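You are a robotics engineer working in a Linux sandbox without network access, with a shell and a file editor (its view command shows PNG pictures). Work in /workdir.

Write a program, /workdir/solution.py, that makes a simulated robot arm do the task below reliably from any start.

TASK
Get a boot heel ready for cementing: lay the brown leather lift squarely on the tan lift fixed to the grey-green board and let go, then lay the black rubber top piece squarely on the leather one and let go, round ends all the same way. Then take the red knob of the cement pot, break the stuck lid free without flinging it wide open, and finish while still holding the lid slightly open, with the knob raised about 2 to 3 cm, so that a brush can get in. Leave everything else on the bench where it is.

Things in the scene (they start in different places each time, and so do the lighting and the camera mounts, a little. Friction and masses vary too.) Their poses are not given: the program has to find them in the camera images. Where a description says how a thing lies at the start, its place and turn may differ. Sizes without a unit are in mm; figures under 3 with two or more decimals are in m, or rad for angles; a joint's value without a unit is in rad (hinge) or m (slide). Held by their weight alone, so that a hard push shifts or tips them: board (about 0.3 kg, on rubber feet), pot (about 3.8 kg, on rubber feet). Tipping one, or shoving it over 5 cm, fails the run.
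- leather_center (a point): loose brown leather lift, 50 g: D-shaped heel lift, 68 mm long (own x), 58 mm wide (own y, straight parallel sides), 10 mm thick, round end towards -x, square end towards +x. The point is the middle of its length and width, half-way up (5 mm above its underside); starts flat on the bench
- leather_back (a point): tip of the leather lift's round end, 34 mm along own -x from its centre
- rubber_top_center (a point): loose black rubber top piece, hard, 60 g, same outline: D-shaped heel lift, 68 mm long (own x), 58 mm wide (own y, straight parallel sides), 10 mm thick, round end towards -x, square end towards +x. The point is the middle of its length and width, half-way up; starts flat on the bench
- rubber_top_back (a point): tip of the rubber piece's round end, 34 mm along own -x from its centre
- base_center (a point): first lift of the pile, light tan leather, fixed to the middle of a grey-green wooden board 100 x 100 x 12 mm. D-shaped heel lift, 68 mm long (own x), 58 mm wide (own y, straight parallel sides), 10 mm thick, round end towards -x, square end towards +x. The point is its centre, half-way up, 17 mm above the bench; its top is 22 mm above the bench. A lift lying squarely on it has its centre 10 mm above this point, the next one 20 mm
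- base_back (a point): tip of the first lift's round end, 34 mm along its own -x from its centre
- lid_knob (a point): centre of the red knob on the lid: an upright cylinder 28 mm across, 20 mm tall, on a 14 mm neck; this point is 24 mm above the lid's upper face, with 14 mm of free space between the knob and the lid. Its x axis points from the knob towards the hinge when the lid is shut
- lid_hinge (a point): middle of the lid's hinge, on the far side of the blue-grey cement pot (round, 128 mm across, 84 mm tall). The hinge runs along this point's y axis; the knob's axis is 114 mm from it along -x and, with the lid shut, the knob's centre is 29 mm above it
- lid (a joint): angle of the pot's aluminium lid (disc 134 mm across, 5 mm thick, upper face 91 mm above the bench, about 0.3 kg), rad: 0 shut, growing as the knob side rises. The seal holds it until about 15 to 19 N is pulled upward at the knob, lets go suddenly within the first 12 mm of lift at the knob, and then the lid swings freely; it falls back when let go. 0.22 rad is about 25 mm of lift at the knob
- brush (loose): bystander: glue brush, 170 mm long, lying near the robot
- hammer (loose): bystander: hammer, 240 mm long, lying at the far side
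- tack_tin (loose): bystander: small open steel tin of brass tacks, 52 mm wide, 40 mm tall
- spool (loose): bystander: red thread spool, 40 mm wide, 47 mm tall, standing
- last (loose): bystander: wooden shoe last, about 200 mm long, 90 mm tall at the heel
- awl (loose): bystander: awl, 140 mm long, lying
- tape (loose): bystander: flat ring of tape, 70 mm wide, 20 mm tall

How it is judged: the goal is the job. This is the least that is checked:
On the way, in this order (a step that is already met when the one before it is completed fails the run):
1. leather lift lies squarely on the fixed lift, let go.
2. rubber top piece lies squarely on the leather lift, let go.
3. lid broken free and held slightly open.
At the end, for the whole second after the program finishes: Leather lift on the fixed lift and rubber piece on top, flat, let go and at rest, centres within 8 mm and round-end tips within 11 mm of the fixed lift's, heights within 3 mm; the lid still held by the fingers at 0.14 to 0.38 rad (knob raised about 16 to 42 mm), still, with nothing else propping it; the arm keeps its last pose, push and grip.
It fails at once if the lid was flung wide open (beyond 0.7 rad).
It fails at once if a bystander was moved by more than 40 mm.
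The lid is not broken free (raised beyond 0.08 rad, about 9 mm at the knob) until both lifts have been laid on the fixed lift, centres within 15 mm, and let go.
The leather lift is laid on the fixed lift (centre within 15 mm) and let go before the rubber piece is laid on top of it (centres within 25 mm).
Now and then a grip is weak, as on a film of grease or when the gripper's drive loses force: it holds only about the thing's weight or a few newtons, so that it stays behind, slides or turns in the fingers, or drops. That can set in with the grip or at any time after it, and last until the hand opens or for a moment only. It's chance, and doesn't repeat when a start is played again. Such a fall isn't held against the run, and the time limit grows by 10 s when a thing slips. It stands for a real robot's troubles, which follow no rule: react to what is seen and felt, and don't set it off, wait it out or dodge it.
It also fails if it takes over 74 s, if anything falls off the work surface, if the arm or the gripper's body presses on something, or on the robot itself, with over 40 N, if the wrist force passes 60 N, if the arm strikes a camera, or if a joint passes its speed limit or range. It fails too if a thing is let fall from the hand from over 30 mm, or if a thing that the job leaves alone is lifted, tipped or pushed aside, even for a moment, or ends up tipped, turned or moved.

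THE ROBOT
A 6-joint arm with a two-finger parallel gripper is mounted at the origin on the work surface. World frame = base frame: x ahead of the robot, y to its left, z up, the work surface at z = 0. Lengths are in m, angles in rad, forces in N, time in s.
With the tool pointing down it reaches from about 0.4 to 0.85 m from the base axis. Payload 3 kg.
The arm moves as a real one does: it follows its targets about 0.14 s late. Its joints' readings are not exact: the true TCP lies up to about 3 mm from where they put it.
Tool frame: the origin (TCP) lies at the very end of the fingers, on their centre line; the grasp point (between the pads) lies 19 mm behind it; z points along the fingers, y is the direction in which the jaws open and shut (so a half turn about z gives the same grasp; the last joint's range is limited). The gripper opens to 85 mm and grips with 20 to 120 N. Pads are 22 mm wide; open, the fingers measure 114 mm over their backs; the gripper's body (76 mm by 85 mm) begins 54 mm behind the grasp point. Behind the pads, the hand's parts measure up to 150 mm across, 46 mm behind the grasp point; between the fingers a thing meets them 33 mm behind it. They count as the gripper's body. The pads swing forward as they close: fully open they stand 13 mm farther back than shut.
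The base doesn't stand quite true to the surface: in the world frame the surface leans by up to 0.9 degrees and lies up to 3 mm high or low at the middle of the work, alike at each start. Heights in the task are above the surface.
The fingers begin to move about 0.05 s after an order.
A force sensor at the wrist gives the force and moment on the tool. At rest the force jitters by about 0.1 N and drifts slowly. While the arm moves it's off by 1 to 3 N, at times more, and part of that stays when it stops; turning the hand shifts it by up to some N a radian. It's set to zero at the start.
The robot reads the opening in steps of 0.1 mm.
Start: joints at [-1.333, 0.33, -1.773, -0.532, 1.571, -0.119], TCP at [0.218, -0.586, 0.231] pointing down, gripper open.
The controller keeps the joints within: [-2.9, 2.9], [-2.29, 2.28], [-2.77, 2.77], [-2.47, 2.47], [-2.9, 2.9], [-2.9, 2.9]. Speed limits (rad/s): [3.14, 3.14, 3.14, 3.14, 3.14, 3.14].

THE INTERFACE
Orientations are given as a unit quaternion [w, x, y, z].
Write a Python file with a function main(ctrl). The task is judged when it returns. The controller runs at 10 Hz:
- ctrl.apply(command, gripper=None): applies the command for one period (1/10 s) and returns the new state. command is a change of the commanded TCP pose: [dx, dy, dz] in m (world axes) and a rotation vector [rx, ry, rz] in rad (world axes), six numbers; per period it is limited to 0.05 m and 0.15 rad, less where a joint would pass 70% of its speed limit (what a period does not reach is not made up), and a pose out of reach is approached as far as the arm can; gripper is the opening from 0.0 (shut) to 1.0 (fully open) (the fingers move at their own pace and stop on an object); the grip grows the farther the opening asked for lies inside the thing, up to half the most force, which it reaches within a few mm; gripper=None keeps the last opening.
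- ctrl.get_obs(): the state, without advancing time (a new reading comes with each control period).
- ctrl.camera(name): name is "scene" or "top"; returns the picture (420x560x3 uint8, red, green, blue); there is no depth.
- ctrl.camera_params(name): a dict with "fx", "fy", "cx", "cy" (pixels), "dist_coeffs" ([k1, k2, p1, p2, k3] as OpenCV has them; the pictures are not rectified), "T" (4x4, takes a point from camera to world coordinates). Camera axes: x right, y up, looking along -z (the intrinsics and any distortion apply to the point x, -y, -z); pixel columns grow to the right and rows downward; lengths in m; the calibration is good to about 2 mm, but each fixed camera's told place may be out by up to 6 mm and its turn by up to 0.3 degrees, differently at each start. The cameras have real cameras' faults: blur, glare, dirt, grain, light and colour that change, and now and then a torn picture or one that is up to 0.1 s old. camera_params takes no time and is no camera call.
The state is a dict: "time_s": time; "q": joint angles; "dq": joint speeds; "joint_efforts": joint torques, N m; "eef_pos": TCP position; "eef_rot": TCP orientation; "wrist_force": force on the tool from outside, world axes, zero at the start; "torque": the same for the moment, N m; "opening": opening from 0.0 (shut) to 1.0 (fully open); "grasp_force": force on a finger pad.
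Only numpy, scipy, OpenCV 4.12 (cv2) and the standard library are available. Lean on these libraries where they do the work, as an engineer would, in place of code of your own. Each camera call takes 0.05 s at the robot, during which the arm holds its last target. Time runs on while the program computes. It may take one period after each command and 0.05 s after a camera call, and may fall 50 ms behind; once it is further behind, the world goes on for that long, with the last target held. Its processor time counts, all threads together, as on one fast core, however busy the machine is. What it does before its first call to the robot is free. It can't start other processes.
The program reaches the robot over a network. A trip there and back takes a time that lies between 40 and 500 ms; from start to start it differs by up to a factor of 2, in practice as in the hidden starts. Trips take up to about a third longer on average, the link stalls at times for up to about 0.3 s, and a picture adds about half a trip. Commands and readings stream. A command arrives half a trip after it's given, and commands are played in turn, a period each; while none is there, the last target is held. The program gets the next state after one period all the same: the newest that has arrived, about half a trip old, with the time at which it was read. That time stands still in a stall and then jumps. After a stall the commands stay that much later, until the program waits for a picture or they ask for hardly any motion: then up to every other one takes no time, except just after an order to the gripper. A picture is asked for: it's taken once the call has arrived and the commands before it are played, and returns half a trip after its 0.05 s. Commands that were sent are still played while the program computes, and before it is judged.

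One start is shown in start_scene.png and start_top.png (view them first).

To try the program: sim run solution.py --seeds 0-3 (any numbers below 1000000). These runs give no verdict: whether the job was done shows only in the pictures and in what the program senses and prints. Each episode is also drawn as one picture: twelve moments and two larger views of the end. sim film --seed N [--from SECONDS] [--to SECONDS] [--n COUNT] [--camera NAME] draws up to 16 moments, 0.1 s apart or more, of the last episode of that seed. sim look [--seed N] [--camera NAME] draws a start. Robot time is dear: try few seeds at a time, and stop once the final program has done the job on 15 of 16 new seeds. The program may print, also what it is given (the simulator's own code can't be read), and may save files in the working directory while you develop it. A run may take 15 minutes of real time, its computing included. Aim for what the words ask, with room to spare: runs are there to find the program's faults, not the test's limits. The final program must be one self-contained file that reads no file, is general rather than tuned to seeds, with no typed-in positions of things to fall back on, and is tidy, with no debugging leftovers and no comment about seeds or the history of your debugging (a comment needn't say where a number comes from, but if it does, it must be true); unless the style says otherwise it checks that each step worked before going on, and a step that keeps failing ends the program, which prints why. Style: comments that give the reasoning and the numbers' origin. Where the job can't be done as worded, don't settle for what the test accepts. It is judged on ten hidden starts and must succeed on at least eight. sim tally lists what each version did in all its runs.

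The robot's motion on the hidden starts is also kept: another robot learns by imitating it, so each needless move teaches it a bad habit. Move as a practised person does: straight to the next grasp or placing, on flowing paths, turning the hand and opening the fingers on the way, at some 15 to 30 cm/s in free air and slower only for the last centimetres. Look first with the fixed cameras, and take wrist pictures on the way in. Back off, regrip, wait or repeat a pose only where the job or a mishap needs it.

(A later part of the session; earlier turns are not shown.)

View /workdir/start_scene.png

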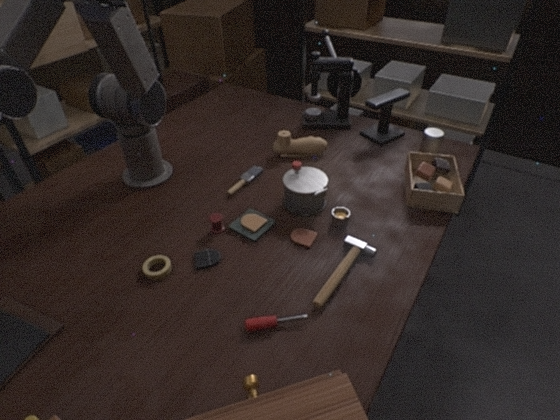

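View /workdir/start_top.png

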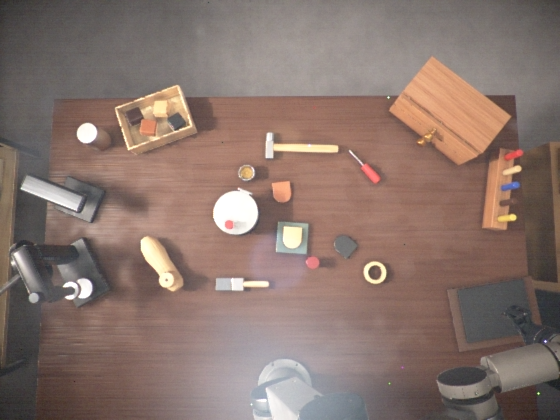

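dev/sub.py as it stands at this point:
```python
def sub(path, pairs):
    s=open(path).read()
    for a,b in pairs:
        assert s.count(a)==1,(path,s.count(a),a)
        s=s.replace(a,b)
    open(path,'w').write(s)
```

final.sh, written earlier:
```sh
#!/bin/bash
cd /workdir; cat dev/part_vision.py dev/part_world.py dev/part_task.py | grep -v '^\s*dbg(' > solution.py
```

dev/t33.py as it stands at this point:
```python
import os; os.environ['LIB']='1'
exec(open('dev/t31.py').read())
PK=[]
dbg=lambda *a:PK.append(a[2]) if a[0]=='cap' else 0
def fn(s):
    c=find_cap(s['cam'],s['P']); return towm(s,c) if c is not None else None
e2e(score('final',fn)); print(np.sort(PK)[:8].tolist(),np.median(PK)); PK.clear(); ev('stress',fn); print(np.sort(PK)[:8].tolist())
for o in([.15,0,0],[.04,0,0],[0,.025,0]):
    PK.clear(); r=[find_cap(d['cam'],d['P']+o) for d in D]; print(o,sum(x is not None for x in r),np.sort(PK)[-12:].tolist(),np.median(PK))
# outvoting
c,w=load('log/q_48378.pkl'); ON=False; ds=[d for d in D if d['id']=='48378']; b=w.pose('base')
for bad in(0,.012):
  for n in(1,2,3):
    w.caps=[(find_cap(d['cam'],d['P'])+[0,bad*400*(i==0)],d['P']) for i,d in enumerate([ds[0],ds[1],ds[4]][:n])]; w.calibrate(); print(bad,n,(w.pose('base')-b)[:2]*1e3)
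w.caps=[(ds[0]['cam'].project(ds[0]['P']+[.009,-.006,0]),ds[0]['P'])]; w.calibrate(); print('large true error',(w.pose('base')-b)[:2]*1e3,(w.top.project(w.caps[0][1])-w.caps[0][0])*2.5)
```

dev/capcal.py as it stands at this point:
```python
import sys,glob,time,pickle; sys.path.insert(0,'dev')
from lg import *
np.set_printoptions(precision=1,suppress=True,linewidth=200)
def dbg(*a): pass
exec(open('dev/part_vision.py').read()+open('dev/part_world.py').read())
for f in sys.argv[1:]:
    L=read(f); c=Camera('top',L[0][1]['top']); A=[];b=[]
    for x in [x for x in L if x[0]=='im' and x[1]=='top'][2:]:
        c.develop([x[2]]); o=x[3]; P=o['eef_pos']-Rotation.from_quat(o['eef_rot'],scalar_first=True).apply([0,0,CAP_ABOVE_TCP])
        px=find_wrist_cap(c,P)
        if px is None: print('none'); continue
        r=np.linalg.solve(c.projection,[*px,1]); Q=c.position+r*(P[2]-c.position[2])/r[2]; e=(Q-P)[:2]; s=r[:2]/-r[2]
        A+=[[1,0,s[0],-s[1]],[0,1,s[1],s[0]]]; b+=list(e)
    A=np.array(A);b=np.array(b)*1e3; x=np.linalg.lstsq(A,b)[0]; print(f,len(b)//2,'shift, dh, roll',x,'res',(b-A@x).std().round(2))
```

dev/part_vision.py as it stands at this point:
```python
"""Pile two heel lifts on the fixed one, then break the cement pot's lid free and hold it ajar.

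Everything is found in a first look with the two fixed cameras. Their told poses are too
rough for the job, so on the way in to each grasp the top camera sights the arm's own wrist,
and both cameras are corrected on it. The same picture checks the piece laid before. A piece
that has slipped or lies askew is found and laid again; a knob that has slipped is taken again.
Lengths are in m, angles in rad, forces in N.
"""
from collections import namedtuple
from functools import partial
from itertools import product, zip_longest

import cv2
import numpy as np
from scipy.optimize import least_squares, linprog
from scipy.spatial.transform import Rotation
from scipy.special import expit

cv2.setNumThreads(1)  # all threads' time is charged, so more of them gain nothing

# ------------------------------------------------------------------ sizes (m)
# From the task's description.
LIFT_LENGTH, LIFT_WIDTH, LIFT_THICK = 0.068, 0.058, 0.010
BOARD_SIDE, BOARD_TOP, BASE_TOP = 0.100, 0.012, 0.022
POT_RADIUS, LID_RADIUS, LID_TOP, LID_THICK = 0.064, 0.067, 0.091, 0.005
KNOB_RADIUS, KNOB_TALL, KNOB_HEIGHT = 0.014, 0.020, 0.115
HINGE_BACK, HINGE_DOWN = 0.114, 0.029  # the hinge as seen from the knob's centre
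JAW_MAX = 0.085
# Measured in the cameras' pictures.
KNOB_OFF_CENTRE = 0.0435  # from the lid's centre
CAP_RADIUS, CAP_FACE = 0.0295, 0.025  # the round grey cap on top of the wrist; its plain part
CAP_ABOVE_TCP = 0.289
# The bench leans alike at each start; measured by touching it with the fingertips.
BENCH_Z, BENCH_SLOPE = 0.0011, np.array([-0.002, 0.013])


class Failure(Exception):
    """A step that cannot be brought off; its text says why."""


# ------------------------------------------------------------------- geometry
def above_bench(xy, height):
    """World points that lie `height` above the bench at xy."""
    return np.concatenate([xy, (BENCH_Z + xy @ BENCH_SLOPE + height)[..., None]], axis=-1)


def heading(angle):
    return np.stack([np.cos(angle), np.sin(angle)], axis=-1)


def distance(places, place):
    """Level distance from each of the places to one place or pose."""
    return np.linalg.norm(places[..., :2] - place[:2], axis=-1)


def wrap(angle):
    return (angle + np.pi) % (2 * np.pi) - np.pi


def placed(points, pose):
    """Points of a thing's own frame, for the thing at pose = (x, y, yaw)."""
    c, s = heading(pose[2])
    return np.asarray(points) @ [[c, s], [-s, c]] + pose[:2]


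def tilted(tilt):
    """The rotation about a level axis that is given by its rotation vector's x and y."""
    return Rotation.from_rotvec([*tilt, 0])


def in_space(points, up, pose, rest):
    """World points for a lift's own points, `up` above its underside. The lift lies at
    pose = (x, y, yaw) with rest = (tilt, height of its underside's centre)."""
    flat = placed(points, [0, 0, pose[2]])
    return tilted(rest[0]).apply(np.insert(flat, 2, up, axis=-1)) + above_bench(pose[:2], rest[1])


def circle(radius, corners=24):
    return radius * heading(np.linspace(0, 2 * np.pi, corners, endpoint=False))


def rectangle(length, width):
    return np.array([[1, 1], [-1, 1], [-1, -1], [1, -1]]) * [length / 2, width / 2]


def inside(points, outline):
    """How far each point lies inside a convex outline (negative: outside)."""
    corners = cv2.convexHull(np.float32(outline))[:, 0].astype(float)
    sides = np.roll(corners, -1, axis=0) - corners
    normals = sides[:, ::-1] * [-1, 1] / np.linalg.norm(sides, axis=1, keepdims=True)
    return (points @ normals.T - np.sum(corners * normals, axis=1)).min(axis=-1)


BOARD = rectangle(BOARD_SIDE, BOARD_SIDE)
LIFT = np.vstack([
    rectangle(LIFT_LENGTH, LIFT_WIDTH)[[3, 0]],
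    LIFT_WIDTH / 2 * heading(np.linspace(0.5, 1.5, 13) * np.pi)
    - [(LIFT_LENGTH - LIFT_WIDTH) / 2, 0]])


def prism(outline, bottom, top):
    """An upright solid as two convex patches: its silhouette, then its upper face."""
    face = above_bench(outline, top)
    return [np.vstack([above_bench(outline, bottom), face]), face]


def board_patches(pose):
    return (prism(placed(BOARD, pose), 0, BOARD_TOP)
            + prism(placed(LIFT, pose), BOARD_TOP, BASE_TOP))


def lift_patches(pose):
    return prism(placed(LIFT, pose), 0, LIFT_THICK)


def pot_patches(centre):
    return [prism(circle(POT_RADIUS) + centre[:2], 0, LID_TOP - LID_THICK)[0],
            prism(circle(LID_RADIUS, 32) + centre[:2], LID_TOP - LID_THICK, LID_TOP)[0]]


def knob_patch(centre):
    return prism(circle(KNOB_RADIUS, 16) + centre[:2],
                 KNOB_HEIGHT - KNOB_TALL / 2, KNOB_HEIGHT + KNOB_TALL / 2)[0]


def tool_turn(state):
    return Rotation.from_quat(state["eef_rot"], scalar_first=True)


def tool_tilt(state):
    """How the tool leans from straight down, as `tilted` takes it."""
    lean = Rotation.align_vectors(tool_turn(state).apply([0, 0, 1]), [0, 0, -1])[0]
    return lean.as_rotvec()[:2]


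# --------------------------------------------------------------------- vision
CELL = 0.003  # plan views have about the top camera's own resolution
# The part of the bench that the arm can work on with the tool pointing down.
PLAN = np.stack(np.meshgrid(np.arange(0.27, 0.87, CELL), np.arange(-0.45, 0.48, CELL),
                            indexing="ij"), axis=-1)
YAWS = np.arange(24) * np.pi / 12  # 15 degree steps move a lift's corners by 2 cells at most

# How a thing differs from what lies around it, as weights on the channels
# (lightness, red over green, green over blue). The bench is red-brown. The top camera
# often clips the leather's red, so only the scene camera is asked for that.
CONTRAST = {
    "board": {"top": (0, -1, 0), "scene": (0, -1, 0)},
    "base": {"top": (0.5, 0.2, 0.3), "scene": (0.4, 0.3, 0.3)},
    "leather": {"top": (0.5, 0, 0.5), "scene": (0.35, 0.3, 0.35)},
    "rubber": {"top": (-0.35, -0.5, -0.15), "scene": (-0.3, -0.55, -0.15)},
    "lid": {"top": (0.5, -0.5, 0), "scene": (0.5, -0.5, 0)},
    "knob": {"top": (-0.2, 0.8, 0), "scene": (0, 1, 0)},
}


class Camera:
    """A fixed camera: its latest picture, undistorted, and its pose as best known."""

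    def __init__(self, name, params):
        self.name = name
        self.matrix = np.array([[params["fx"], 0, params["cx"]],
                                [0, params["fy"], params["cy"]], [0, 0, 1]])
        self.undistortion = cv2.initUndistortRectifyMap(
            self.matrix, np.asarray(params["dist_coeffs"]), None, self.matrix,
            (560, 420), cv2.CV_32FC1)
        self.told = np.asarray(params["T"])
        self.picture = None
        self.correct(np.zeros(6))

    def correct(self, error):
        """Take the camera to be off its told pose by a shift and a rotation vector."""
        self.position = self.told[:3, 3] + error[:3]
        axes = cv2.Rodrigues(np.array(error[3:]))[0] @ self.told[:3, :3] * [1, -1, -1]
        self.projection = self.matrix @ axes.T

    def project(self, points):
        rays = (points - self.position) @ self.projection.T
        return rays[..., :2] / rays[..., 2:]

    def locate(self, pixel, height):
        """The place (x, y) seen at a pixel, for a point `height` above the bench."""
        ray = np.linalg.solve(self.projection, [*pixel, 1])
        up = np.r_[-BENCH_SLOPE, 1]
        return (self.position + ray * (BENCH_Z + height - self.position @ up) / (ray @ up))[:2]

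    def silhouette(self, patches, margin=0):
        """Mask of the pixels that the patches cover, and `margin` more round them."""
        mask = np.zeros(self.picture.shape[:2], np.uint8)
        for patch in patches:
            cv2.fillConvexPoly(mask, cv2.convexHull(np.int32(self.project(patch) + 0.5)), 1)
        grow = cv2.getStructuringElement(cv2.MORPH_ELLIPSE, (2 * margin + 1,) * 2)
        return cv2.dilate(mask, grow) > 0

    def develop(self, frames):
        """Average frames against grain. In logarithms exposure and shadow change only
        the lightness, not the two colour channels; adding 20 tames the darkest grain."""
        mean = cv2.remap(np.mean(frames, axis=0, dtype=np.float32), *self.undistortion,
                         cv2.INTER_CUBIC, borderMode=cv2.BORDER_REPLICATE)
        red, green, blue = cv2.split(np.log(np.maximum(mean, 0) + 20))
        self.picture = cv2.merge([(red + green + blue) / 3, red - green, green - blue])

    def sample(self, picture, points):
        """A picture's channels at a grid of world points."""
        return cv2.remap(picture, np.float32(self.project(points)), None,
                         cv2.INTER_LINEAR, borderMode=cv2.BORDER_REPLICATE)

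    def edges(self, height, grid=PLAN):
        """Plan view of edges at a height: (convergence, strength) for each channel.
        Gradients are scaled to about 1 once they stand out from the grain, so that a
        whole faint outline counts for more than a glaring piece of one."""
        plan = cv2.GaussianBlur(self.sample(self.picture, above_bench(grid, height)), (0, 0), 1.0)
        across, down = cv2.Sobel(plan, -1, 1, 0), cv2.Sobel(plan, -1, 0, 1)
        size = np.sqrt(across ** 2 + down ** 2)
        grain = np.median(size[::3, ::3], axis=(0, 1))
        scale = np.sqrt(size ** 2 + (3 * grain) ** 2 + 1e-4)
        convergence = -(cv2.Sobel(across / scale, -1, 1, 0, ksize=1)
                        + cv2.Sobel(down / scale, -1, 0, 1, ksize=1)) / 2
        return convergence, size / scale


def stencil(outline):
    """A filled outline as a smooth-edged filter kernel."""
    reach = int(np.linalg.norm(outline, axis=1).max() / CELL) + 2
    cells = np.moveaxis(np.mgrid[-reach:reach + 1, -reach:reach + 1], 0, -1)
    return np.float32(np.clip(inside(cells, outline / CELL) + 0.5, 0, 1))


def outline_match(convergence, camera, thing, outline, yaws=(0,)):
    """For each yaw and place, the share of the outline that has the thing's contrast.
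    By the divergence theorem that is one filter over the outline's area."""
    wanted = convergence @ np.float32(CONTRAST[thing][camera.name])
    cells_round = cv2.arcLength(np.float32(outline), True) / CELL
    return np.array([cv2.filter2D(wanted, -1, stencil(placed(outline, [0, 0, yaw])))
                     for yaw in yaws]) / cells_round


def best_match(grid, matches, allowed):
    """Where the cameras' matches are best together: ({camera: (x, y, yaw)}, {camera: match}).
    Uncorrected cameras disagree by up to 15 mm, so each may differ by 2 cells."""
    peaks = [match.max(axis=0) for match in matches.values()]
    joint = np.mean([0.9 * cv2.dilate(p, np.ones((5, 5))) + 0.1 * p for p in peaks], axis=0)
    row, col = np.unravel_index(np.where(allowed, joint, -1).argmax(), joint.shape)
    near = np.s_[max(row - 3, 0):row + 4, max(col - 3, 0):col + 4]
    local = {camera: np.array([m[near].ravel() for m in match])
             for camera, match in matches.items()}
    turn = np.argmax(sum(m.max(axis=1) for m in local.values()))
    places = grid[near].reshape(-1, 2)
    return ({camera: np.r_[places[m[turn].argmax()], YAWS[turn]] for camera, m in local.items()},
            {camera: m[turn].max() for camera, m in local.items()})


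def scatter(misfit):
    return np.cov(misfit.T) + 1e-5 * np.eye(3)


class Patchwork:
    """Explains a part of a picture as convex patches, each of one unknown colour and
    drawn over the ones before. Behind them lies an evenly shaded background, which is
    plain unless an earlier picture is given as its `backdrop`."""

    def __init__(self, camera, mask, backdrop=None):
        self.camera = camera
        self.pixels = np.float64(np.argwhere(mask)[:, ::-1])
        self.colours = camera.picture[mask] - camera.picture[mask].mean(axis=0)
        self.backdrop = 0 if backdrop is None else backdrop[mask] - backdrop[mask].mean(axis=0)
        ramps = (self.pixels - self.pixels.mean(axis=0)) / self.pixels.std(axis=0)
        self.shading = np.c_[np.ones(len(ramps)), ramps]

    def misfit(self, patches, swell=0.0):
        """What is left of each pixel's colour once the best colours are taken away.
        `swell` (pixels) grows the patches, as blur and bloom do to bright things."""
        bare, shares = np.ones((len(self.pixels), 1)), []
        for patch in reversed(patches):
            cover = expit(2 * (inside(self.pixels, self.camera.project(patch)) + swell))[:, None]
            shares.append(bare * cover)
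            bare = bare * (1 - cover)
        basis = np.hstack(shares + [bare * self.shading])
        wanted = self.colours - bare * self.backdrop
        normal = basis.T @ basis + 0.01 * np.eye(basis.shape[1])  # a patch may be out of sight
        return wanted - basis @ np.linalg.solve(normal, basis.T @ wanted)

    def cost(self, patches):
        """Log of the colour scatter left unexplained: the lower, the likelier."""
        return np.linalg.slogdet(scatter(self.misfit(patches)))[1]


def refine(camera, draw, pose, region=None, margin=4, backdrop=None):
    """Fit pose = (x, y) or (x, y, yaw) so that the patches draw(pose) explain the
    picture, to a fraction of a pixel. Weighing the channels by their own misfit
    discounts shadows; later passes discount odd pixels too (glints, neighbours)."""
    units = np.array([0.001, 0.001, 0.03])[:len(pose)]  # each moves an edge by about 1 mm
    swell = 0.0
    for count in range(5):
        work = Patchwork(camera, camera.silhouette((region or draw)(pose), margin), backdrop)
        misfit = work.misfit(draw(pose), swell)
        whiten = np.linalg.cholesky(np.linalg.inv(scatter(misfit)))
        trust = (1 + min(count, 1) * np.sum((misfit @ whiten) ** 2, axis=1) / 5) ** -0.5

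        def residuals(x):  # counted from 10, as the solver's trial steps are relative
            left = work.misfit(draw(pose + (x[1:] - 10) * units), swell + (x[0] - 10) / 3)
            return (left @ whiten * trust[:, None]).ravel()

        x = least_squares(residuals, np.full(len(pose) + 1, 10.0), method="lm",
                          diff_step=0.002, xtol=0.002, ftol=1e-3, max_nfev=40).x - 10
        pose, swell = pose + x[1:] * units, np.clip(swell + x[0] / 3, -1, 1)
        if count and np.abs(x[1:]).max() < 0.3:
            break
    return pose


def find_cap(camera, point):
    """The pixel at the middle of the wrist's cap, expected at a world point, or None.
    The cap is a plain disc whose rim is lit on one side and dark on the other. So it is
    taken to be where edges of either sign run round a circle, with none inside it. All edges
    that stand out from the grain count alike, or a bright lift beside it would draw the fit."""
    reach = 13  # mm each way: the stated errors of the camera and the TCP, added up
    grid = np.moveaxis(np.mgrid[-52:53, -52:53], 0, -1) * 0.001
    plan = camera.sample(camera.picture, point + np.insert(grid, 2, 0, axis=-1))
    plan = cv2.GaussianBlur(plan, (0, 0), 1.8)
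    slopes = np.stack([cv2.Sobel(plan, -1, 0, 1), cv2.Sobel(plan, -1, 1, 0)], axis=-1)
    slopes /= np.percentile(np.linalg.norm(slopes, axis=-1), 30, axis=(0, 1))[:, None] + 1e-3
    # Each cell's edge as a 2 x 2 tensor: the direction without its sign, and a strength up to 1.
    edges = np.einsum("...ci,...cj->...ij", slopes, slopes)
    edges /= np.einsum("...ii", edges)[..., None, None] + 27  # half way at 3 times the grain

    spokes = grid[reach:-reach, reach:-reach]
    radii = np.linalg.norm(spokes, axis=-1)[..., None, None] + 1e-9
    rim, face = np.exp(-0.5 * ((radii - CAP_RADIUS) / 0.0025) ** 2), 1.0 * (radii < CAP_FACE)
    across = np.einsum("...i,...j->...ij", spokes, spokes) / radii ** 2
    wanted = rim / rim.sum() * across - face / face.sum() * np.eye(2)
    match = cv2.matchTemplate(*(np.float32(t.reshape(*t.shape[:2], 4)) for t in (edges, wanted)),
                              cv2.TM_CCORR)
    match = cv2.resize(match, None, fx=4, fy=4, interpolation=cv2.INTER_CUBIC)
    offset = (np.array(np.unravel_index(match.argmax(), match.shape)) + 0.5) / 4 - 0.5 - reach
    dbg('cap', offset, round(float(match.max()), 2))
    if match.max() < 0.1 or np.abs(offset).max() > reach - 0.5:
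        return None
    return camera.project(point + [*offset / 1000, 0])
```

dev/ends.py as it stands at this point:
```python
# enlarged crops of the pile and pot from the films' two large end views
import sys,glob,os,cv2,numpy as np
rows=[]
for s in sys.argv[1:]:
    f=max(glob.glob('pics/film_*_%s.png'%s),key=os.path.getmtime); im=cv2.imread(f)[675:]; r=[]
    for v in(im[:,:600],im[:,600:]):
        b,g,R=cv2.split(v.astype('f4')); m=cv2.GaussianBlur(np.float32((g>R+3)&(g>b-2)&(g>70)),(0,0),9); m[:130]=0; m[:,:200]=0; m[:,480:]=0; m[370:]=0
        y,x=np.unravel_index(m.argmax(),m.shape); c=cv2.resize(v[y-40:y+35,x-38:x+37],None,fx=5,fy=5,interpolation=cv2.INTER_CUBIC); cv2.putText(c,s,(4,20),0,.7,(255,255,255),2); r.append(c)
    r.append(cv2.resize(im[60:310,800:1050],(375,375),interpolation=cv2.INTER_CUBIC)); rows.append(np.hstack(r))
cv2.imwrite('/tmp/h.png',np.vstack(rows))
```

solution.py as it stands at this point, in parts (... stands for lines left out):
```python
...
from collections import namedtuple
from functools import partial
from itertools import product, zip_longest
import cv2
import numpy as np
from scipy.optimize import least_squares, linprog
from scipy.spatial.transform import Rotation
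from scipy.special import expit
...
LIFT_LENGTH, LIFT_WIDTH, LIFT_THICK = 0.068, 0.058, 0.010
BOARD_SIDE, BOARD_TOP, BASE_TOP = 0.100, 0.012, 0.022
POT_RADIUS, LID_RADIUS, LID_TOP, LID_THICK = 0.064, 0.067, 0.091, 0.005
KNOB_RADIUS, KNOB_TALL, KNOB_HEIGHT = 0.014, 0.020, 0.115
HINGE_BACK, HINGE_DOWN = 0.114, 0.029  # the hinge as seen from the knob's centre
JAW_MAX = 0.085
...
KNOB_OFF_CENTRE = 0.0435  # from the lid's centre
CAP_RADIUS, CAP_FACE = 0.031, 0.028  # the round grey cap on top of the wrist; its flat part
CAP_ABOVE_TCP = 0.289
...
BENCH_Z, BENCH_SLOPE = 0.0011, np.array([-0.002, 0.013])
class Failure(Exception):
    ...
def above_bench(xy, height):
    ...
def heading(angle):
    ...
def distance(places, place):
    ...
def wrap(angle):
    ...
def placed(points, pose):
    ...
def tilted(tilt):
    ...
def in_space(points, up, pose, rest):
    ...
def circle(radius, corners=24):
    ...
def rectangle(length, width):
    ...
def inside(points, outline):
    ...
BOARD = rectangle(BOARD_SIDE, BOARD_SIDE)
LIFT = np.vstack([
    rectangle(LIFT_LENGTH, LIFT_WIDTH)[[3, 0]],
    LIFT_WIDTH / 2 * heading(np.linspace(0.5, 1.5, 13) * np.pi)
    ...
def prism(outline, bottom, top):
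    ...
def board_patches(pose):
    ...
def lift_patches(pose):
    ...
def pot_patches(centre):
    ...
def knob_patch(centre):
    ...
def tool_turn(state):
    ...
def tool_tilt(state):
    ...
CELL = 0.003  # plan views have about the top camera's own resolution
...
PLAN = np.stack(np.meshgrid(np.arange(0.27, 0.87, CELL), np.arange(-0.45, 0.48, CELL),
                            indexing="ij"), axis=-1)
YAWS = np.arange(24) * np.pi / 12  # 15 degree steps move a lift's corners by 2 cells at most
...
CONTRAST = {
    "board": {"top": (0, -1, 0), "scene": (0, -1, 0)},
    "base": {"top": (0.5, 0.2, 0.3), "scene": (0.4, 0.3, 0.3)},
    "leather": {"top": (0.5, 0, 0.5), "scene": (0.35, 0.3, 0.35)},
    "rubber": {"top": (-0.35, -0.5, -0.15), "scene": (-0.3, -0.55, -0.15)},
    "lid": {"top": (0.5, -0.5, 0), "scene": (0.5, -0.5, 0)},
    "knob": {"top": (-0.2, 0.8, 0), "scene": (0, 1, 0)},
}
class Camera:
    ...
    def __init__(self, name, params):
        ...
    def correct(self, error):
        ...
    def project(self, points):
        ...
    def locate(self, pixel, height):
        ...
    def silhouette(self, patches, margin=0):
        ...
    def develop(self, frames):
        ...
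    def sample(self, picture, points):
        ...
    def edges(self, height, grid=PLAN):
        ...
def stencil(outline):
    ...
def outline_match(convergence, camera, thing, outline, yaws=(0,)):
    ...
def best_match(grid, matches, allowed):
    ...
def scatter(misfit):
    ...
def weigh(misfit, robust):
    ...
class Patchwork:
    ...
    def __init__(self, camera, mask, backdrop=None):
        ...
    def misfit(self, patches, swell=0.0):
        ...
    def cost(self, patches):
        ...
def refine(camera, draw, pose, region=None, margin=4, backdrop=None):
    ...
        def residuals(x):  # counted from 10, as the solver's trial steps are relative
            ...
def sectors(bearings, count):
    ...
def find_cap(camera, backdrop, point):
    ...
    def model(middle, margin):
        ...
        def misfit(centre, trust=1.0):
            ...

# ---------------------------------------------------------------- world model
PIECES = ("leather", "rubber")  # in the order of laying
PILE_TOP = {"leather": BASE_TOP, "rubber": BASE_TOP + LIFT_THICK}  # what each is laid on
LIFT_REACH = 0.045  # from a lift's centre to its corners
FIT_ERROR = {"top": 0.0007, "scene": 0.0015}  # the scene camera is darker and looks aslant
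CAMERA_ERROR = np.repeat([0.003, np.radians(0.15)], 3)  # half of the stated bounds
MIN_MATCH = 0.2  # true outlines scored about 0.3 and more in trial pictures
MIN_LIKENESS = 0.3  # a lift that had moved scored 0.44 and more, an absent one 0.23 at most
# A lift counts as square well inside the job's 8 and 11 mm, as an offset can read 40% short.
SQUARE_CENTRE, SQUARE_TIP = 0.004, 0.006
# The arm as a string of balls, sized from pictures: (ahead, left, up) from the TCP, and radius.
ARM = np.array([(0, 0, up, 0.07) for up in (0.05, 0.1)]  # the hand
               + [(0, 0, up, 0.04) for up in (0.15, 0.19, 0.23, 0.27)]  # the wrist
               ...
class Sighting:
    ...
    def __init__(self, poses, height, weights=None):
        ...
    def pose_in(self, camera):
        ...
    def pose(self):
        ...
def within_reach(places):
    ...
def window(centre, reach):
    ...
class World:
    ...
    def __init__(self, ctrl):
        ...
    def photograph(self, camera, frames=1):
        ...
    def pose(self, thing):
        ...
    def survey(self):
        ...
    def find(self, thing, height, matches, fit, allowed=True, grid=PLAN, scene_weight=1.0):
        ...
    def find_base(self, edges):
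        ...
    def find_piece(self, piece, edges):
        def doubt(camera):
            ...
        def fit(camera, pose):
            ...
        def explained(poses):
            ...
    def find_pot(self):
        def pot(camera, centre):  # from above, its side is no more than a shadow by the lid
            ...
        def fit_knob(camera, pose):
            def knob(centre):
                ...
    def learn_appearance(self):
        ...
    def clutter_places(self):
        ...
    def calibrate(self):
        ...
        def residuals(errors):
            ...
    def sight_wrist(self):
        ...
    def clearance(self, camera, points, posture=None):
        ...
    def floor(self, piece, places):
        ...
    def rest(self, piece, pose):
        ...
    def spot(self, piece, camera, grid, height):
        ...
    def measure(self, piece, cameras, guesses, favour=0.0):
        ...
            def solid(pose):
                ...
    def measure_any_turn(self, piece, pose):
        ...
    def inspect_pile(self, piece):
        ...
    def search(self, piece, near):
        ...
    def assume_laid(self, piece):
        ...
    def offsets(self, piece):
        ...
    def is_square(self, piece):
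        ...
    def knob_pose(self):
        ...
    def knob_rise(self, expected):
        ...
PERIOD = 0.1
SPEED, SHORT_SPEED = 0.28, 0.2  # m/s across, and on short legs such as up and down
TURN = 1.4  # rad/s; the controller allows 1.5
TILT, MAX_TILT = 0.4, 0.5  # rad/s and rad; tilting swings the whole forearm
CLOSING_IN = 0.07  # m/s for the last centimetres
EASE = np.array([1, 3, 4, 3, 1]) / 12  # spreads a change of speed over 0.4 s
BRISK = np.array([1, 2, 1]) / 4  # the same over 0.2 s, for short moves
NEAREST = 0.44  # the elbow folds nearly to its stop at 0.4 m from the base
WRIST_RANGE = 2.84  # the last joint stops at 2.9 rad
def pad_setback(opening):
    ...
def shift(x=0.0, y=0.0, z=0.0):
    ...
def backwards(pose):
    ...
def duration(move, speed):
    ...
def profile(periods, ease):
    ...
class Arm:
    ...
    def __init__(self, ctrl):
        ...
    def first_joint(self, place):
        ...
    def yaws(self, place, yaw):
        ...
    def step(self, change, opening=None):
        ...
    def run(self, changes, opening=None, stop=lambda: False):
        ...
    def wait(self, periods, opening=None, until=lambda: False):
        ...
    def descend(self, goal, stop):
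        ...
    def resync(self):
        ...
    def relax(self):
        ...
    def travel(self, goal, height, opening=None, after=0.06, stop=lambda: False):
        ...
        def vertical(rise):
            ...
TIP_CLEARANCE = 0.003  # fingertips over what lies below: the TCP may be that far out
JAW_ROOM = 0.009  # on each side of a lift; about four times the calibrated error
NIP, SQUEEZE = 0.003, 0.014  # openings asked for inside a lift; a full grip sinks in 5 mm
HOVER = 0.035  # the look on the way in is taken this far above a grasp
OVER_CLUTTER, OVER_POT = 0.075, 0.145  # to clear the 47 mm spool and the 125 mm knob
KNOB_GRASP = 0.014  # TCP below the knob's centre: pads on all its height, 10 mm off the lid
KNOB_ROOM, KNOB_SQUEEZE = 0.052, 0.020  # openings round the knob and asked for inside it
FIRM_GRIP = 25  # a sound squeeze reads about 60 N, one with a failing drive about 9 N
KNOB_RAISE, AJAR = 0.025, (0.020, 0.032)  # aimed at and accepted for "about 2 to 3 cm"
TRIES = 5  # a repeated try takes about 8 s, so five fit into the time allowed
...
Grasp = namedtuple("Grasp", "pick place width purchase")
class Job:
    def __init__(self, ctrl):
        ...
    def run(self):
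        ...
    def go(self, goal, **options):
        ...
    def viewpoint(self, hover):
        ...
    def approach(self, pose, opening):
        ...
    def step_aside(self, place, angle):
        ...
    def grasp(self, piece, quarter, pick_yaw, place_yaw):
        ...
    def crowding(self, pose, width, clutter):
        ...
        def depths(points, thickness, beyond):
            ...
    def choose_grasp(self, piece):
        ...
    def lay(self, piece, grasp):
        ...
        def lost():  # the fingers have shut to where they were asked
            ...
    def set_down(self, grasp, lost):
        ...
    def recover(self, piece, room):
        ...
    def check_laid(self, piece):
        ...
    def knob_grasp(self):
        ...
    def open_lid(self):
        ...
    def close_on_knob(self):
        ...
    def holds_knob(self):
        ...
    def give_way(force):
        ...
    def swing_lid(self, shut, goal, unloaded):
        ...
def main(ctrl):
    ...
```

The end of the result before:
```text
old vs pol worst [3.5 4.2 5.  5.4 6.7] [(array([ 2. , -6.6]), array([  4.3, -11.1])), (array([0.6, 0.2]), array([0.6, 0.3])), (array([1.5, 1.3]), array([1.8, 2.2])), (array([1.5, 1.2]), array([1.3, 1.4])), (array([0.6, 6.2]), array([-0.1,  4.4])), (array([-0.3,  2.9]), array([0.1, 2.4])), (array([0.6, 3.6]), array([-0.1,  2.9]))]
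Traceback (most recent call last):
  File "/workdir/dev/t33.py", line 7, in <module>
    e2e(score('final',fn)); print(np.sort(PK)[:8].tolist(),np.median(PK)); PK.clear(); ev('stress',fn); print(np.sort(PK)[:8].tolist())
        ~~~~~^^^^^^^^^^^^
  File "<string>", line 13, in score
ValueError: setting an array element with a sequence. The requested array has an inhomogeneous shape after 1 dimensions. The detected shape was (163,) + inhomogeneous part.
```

```bash
cd /workdir && sed -i "s/e2e(score('final',fn))/e2e(score('final',lambda d:(lambda x:(print('none',d['f'],PK[-1]),d['pol'])[1] if x is None else x)(fn(d))))/" dev/t33.py && OMP_NUM_THREADS=1 python3 dev/t33.py | tail -n +2
```

```text
none log/c_28044.pkl 0.08
none log/l_24640.pkl -0.08
final                        big [0.69, 1.08] small rms 0.96 max 1.73  dh -0.6  vs old [-0.4  0.3]  6 ms
      e2e mean [-0.65, 0.22] rms [1.68, 1.69]
[-0.08, 0.08, 0.14, 0.14, 0.14, 0.16, 0.17, 0.2] 0.48
stress                         n 352 none 4 med 1.1 >3: 4 >5: 0 >8: 0 5 ms Counter()
[0.07, 0.08, 0.08, 0.08, 0.1, 0.11, 0.12, 0.13]
[0.15, 0, 0] 0 [0.09, 0.13, 0.14, 0.18, 0.19, 0.19, 0.19, 0.2, 0.2, 0.21, 0.22, 0.26] -0.05
[0.04, 0, 0] 1 [0.1, 0.1, 0.1, 0.11, 0.11, 0.11, 0.12, 0.12, 0.12, 0.12, 0.14, 0.14] -0.05
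[0, 0.025, 0] 4 [0.51, 0.51, 0.51, 0.52, 0.52, 0.53, 0.54, 0.54, 0.54, 0.54, 0.56, 0.57] 0.15
0 1 [1.9 1. ]
0 2 [1.3 2.4]
0 3 [0.4 0.7]
0.012 1 [12.9  1.2]
0.012 2 [1.2 2.3]
0.012 3 [0.2 0.7]
large true error [-7.7  6.8] [-0.7  0.8]
```

```bash
cd /workdir && python3 - <<'EOF'
import sys; sys.path.insert(0,'dev')
from sub import sub
sub('dev/part_vision.py',[('''    if match.max() < 0.1 or np.abs(offset).max() > reach - 0.5:
''','''    # In trial pictures the bare bench scored below 0, a cap about 0.5, a washed-out one 0.1.
    if match.max() < 0.05 or np.abs(offset).max() > reach - 0.5:
'''.replace('scored below 0','scored about 0'))])
EOF
dev/final.sh; awk 'length>100{print FNR": "length}' solution.py; grep -n "dbg\|seed" solution.py; sim run solution.py --seeds 205; sim run solution.py --seeds 208-210 && python3 dev/ends.py 205 208 209 210
```

View /tmp/h.png

```text
seed 205: ran (34.39 s, 1.03 s of it while the program computed)
  peaks (forces smoothed over 0.04 s; joint_speed as a share of its limit): {'wrist_N': 21.0, 'joint_speed': 0.55}
  printed:
    The knob slipped or is held weakly; taking it again.
    The leather piece was seen off by 1.1 mm (centre), 1.9 mm (tip).
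    The rubber piece was seen off by 0.4 mm (centre), 0.4 mm (tip).
    Done at 33.1 s, holding the knob 25 mm up.
seed 205 drawn, picture: /workdir/pics/film_105_205.png
1 run
seed 208: ran (35.94 s, 2.22 s of it while the program computed)
  peaks (forces smoothed over 0.04 s; joint_speed as a share of its limit): {'wrist_N': 23.07, 'joint_speed': 0.49}
  printed:
    The rubber piece is not square; laying it again.
    The leather piece was seen off by 2.5 mm (centre), 2.8 mm (tip).
    The rubber piece was seen off by 0.6 mm (centre), 2.6 mm (tip).
    Done at 34.6 s, holding the knob 30 mm up.
seed 209: ran (26.93 s, 1.06 s of it while the program computed)
  peaks (forces smoothed over 0.04 s; joint_speed as a share of its limit): {'wrist_N': 24.82, 'joint_speed': 0.45}
  printed:
    The leather piece was seen off by 1.3 mm (centre), 1.2 mm (tip).
    The rubber piece was seen off by 2.4 mm (centre), 3.4 mm (tip).
    Done at 25.6 s, holding the knob 25 mm up.
seed 210: ran (25.24 s, 1.09 s of it while the program computed)
  peaks (forces smoothed over 0.04 s; joint_speed as a share of its limit): {'wrist_N': 15.49, 'joint_speed': 0.52}
  printed:
    The leather piece was seen off by 1.1 mm (centre), 1.8 mm (tip).
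    The rubber piece was seen off by 1.3 mm (centre), 1.8 mm (tip).
    Done at 23.9 s, holding the knob 23 mm up.
seed 208 drawn, picture: /workdir/pics/film_108_208.png
seed 209 drawn, picture: /workdir/pics/film_108_209.png
seed 210 drawn, picture: /workdir/pics/film_108_210.png
3 run
Traceback (most recent call last):
  File "/workdir/dev/ends.py", line 8, in <module>
    y,x=np.unravel_index(m.argmax(),m.shape); c=cv2.resize(v[y-40:y+35,x-38:x+37],None,fx=5,fy=5,interpolation=cv2.INTER_CUBIC); cv2.putText(c,s,(4,20),0,.7,(255,255,255),2); r.append(c)
                                                ~~~~~~~~~~^^^^^^^^^^^^^^^^^^^^^^^^^^^^^^^^^^^^^^^^^^^^^^^^^^^^^^^^^^^^^^^^^^^^^
cv2.error: OpenCV(4.12.0) /io/opencv/modules/imgproc/src/resize.cpp:4208: error: (-215:Assertion failed) !ssize.empty() in function 'resize'
```

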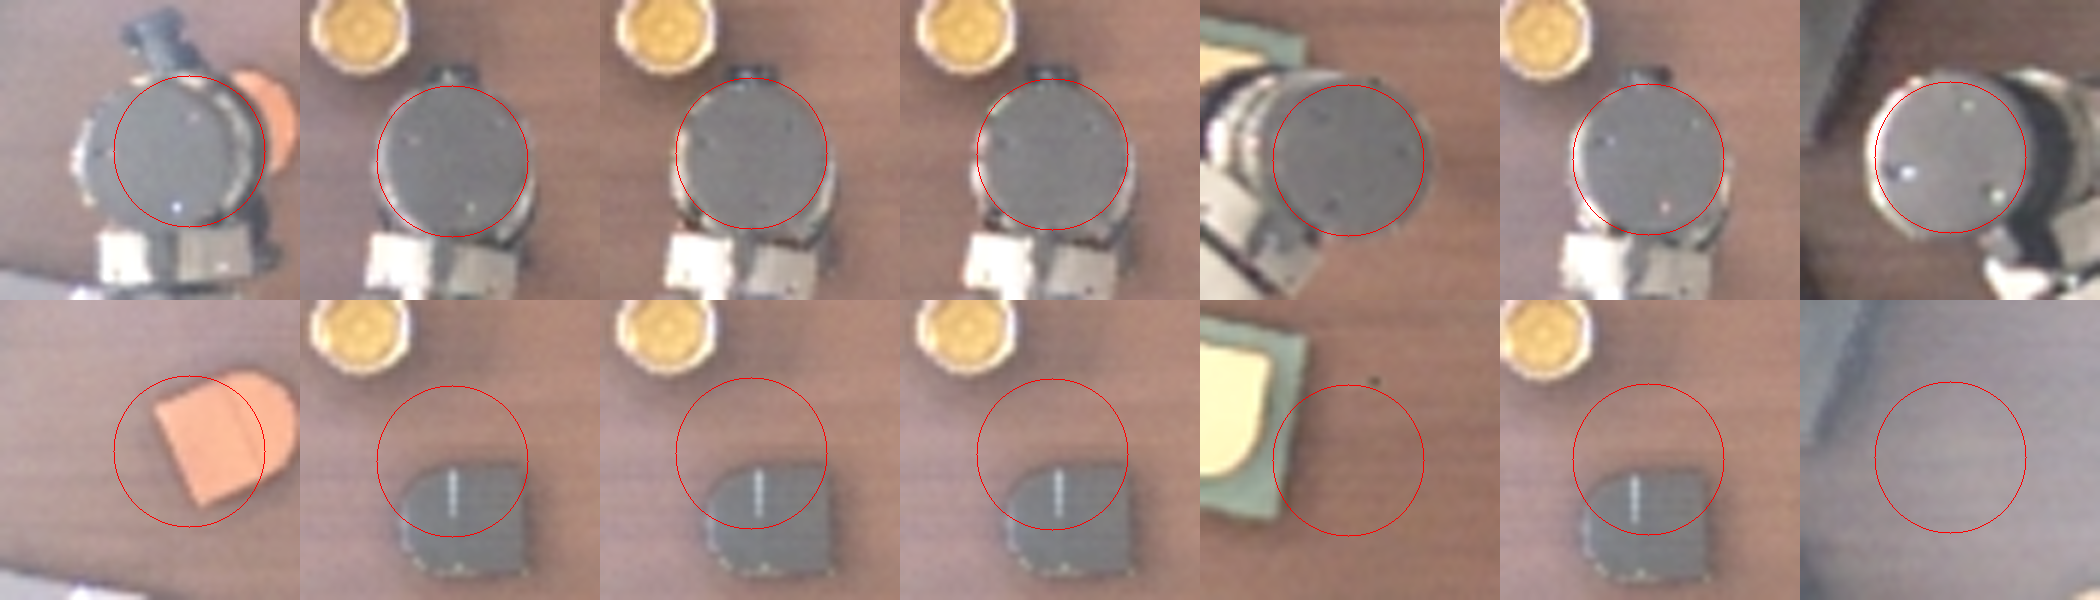

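```bash
cd /workdir && sed -i 's/m=cv2.GaussianBlur(np.float32((g>R+3)&(g>b-2)&(g>70)),(0,0),9)/m=cv2.GaussianBlur(np.float32(np.clip((g-(R+b)\/2)\/(g+30)+(g-R)\/(g+30),-.05,.3)),(0,0),9)+1/' dev/ends.py && python3 dev/ends.py 205 208 209 210; sim film --seed 205 --from 23 --to 33 --n 16; sim film --seed 208 --from 12 --to 28 --n 16
```

View /tmp/h.png

View /workdir/pics/part_4_205.png

View /workdir/pics/part_5_208.png

```text
picture: /workdir/pics/part_4_205.png
picture: /workdir/pics/part_5_208.png
```

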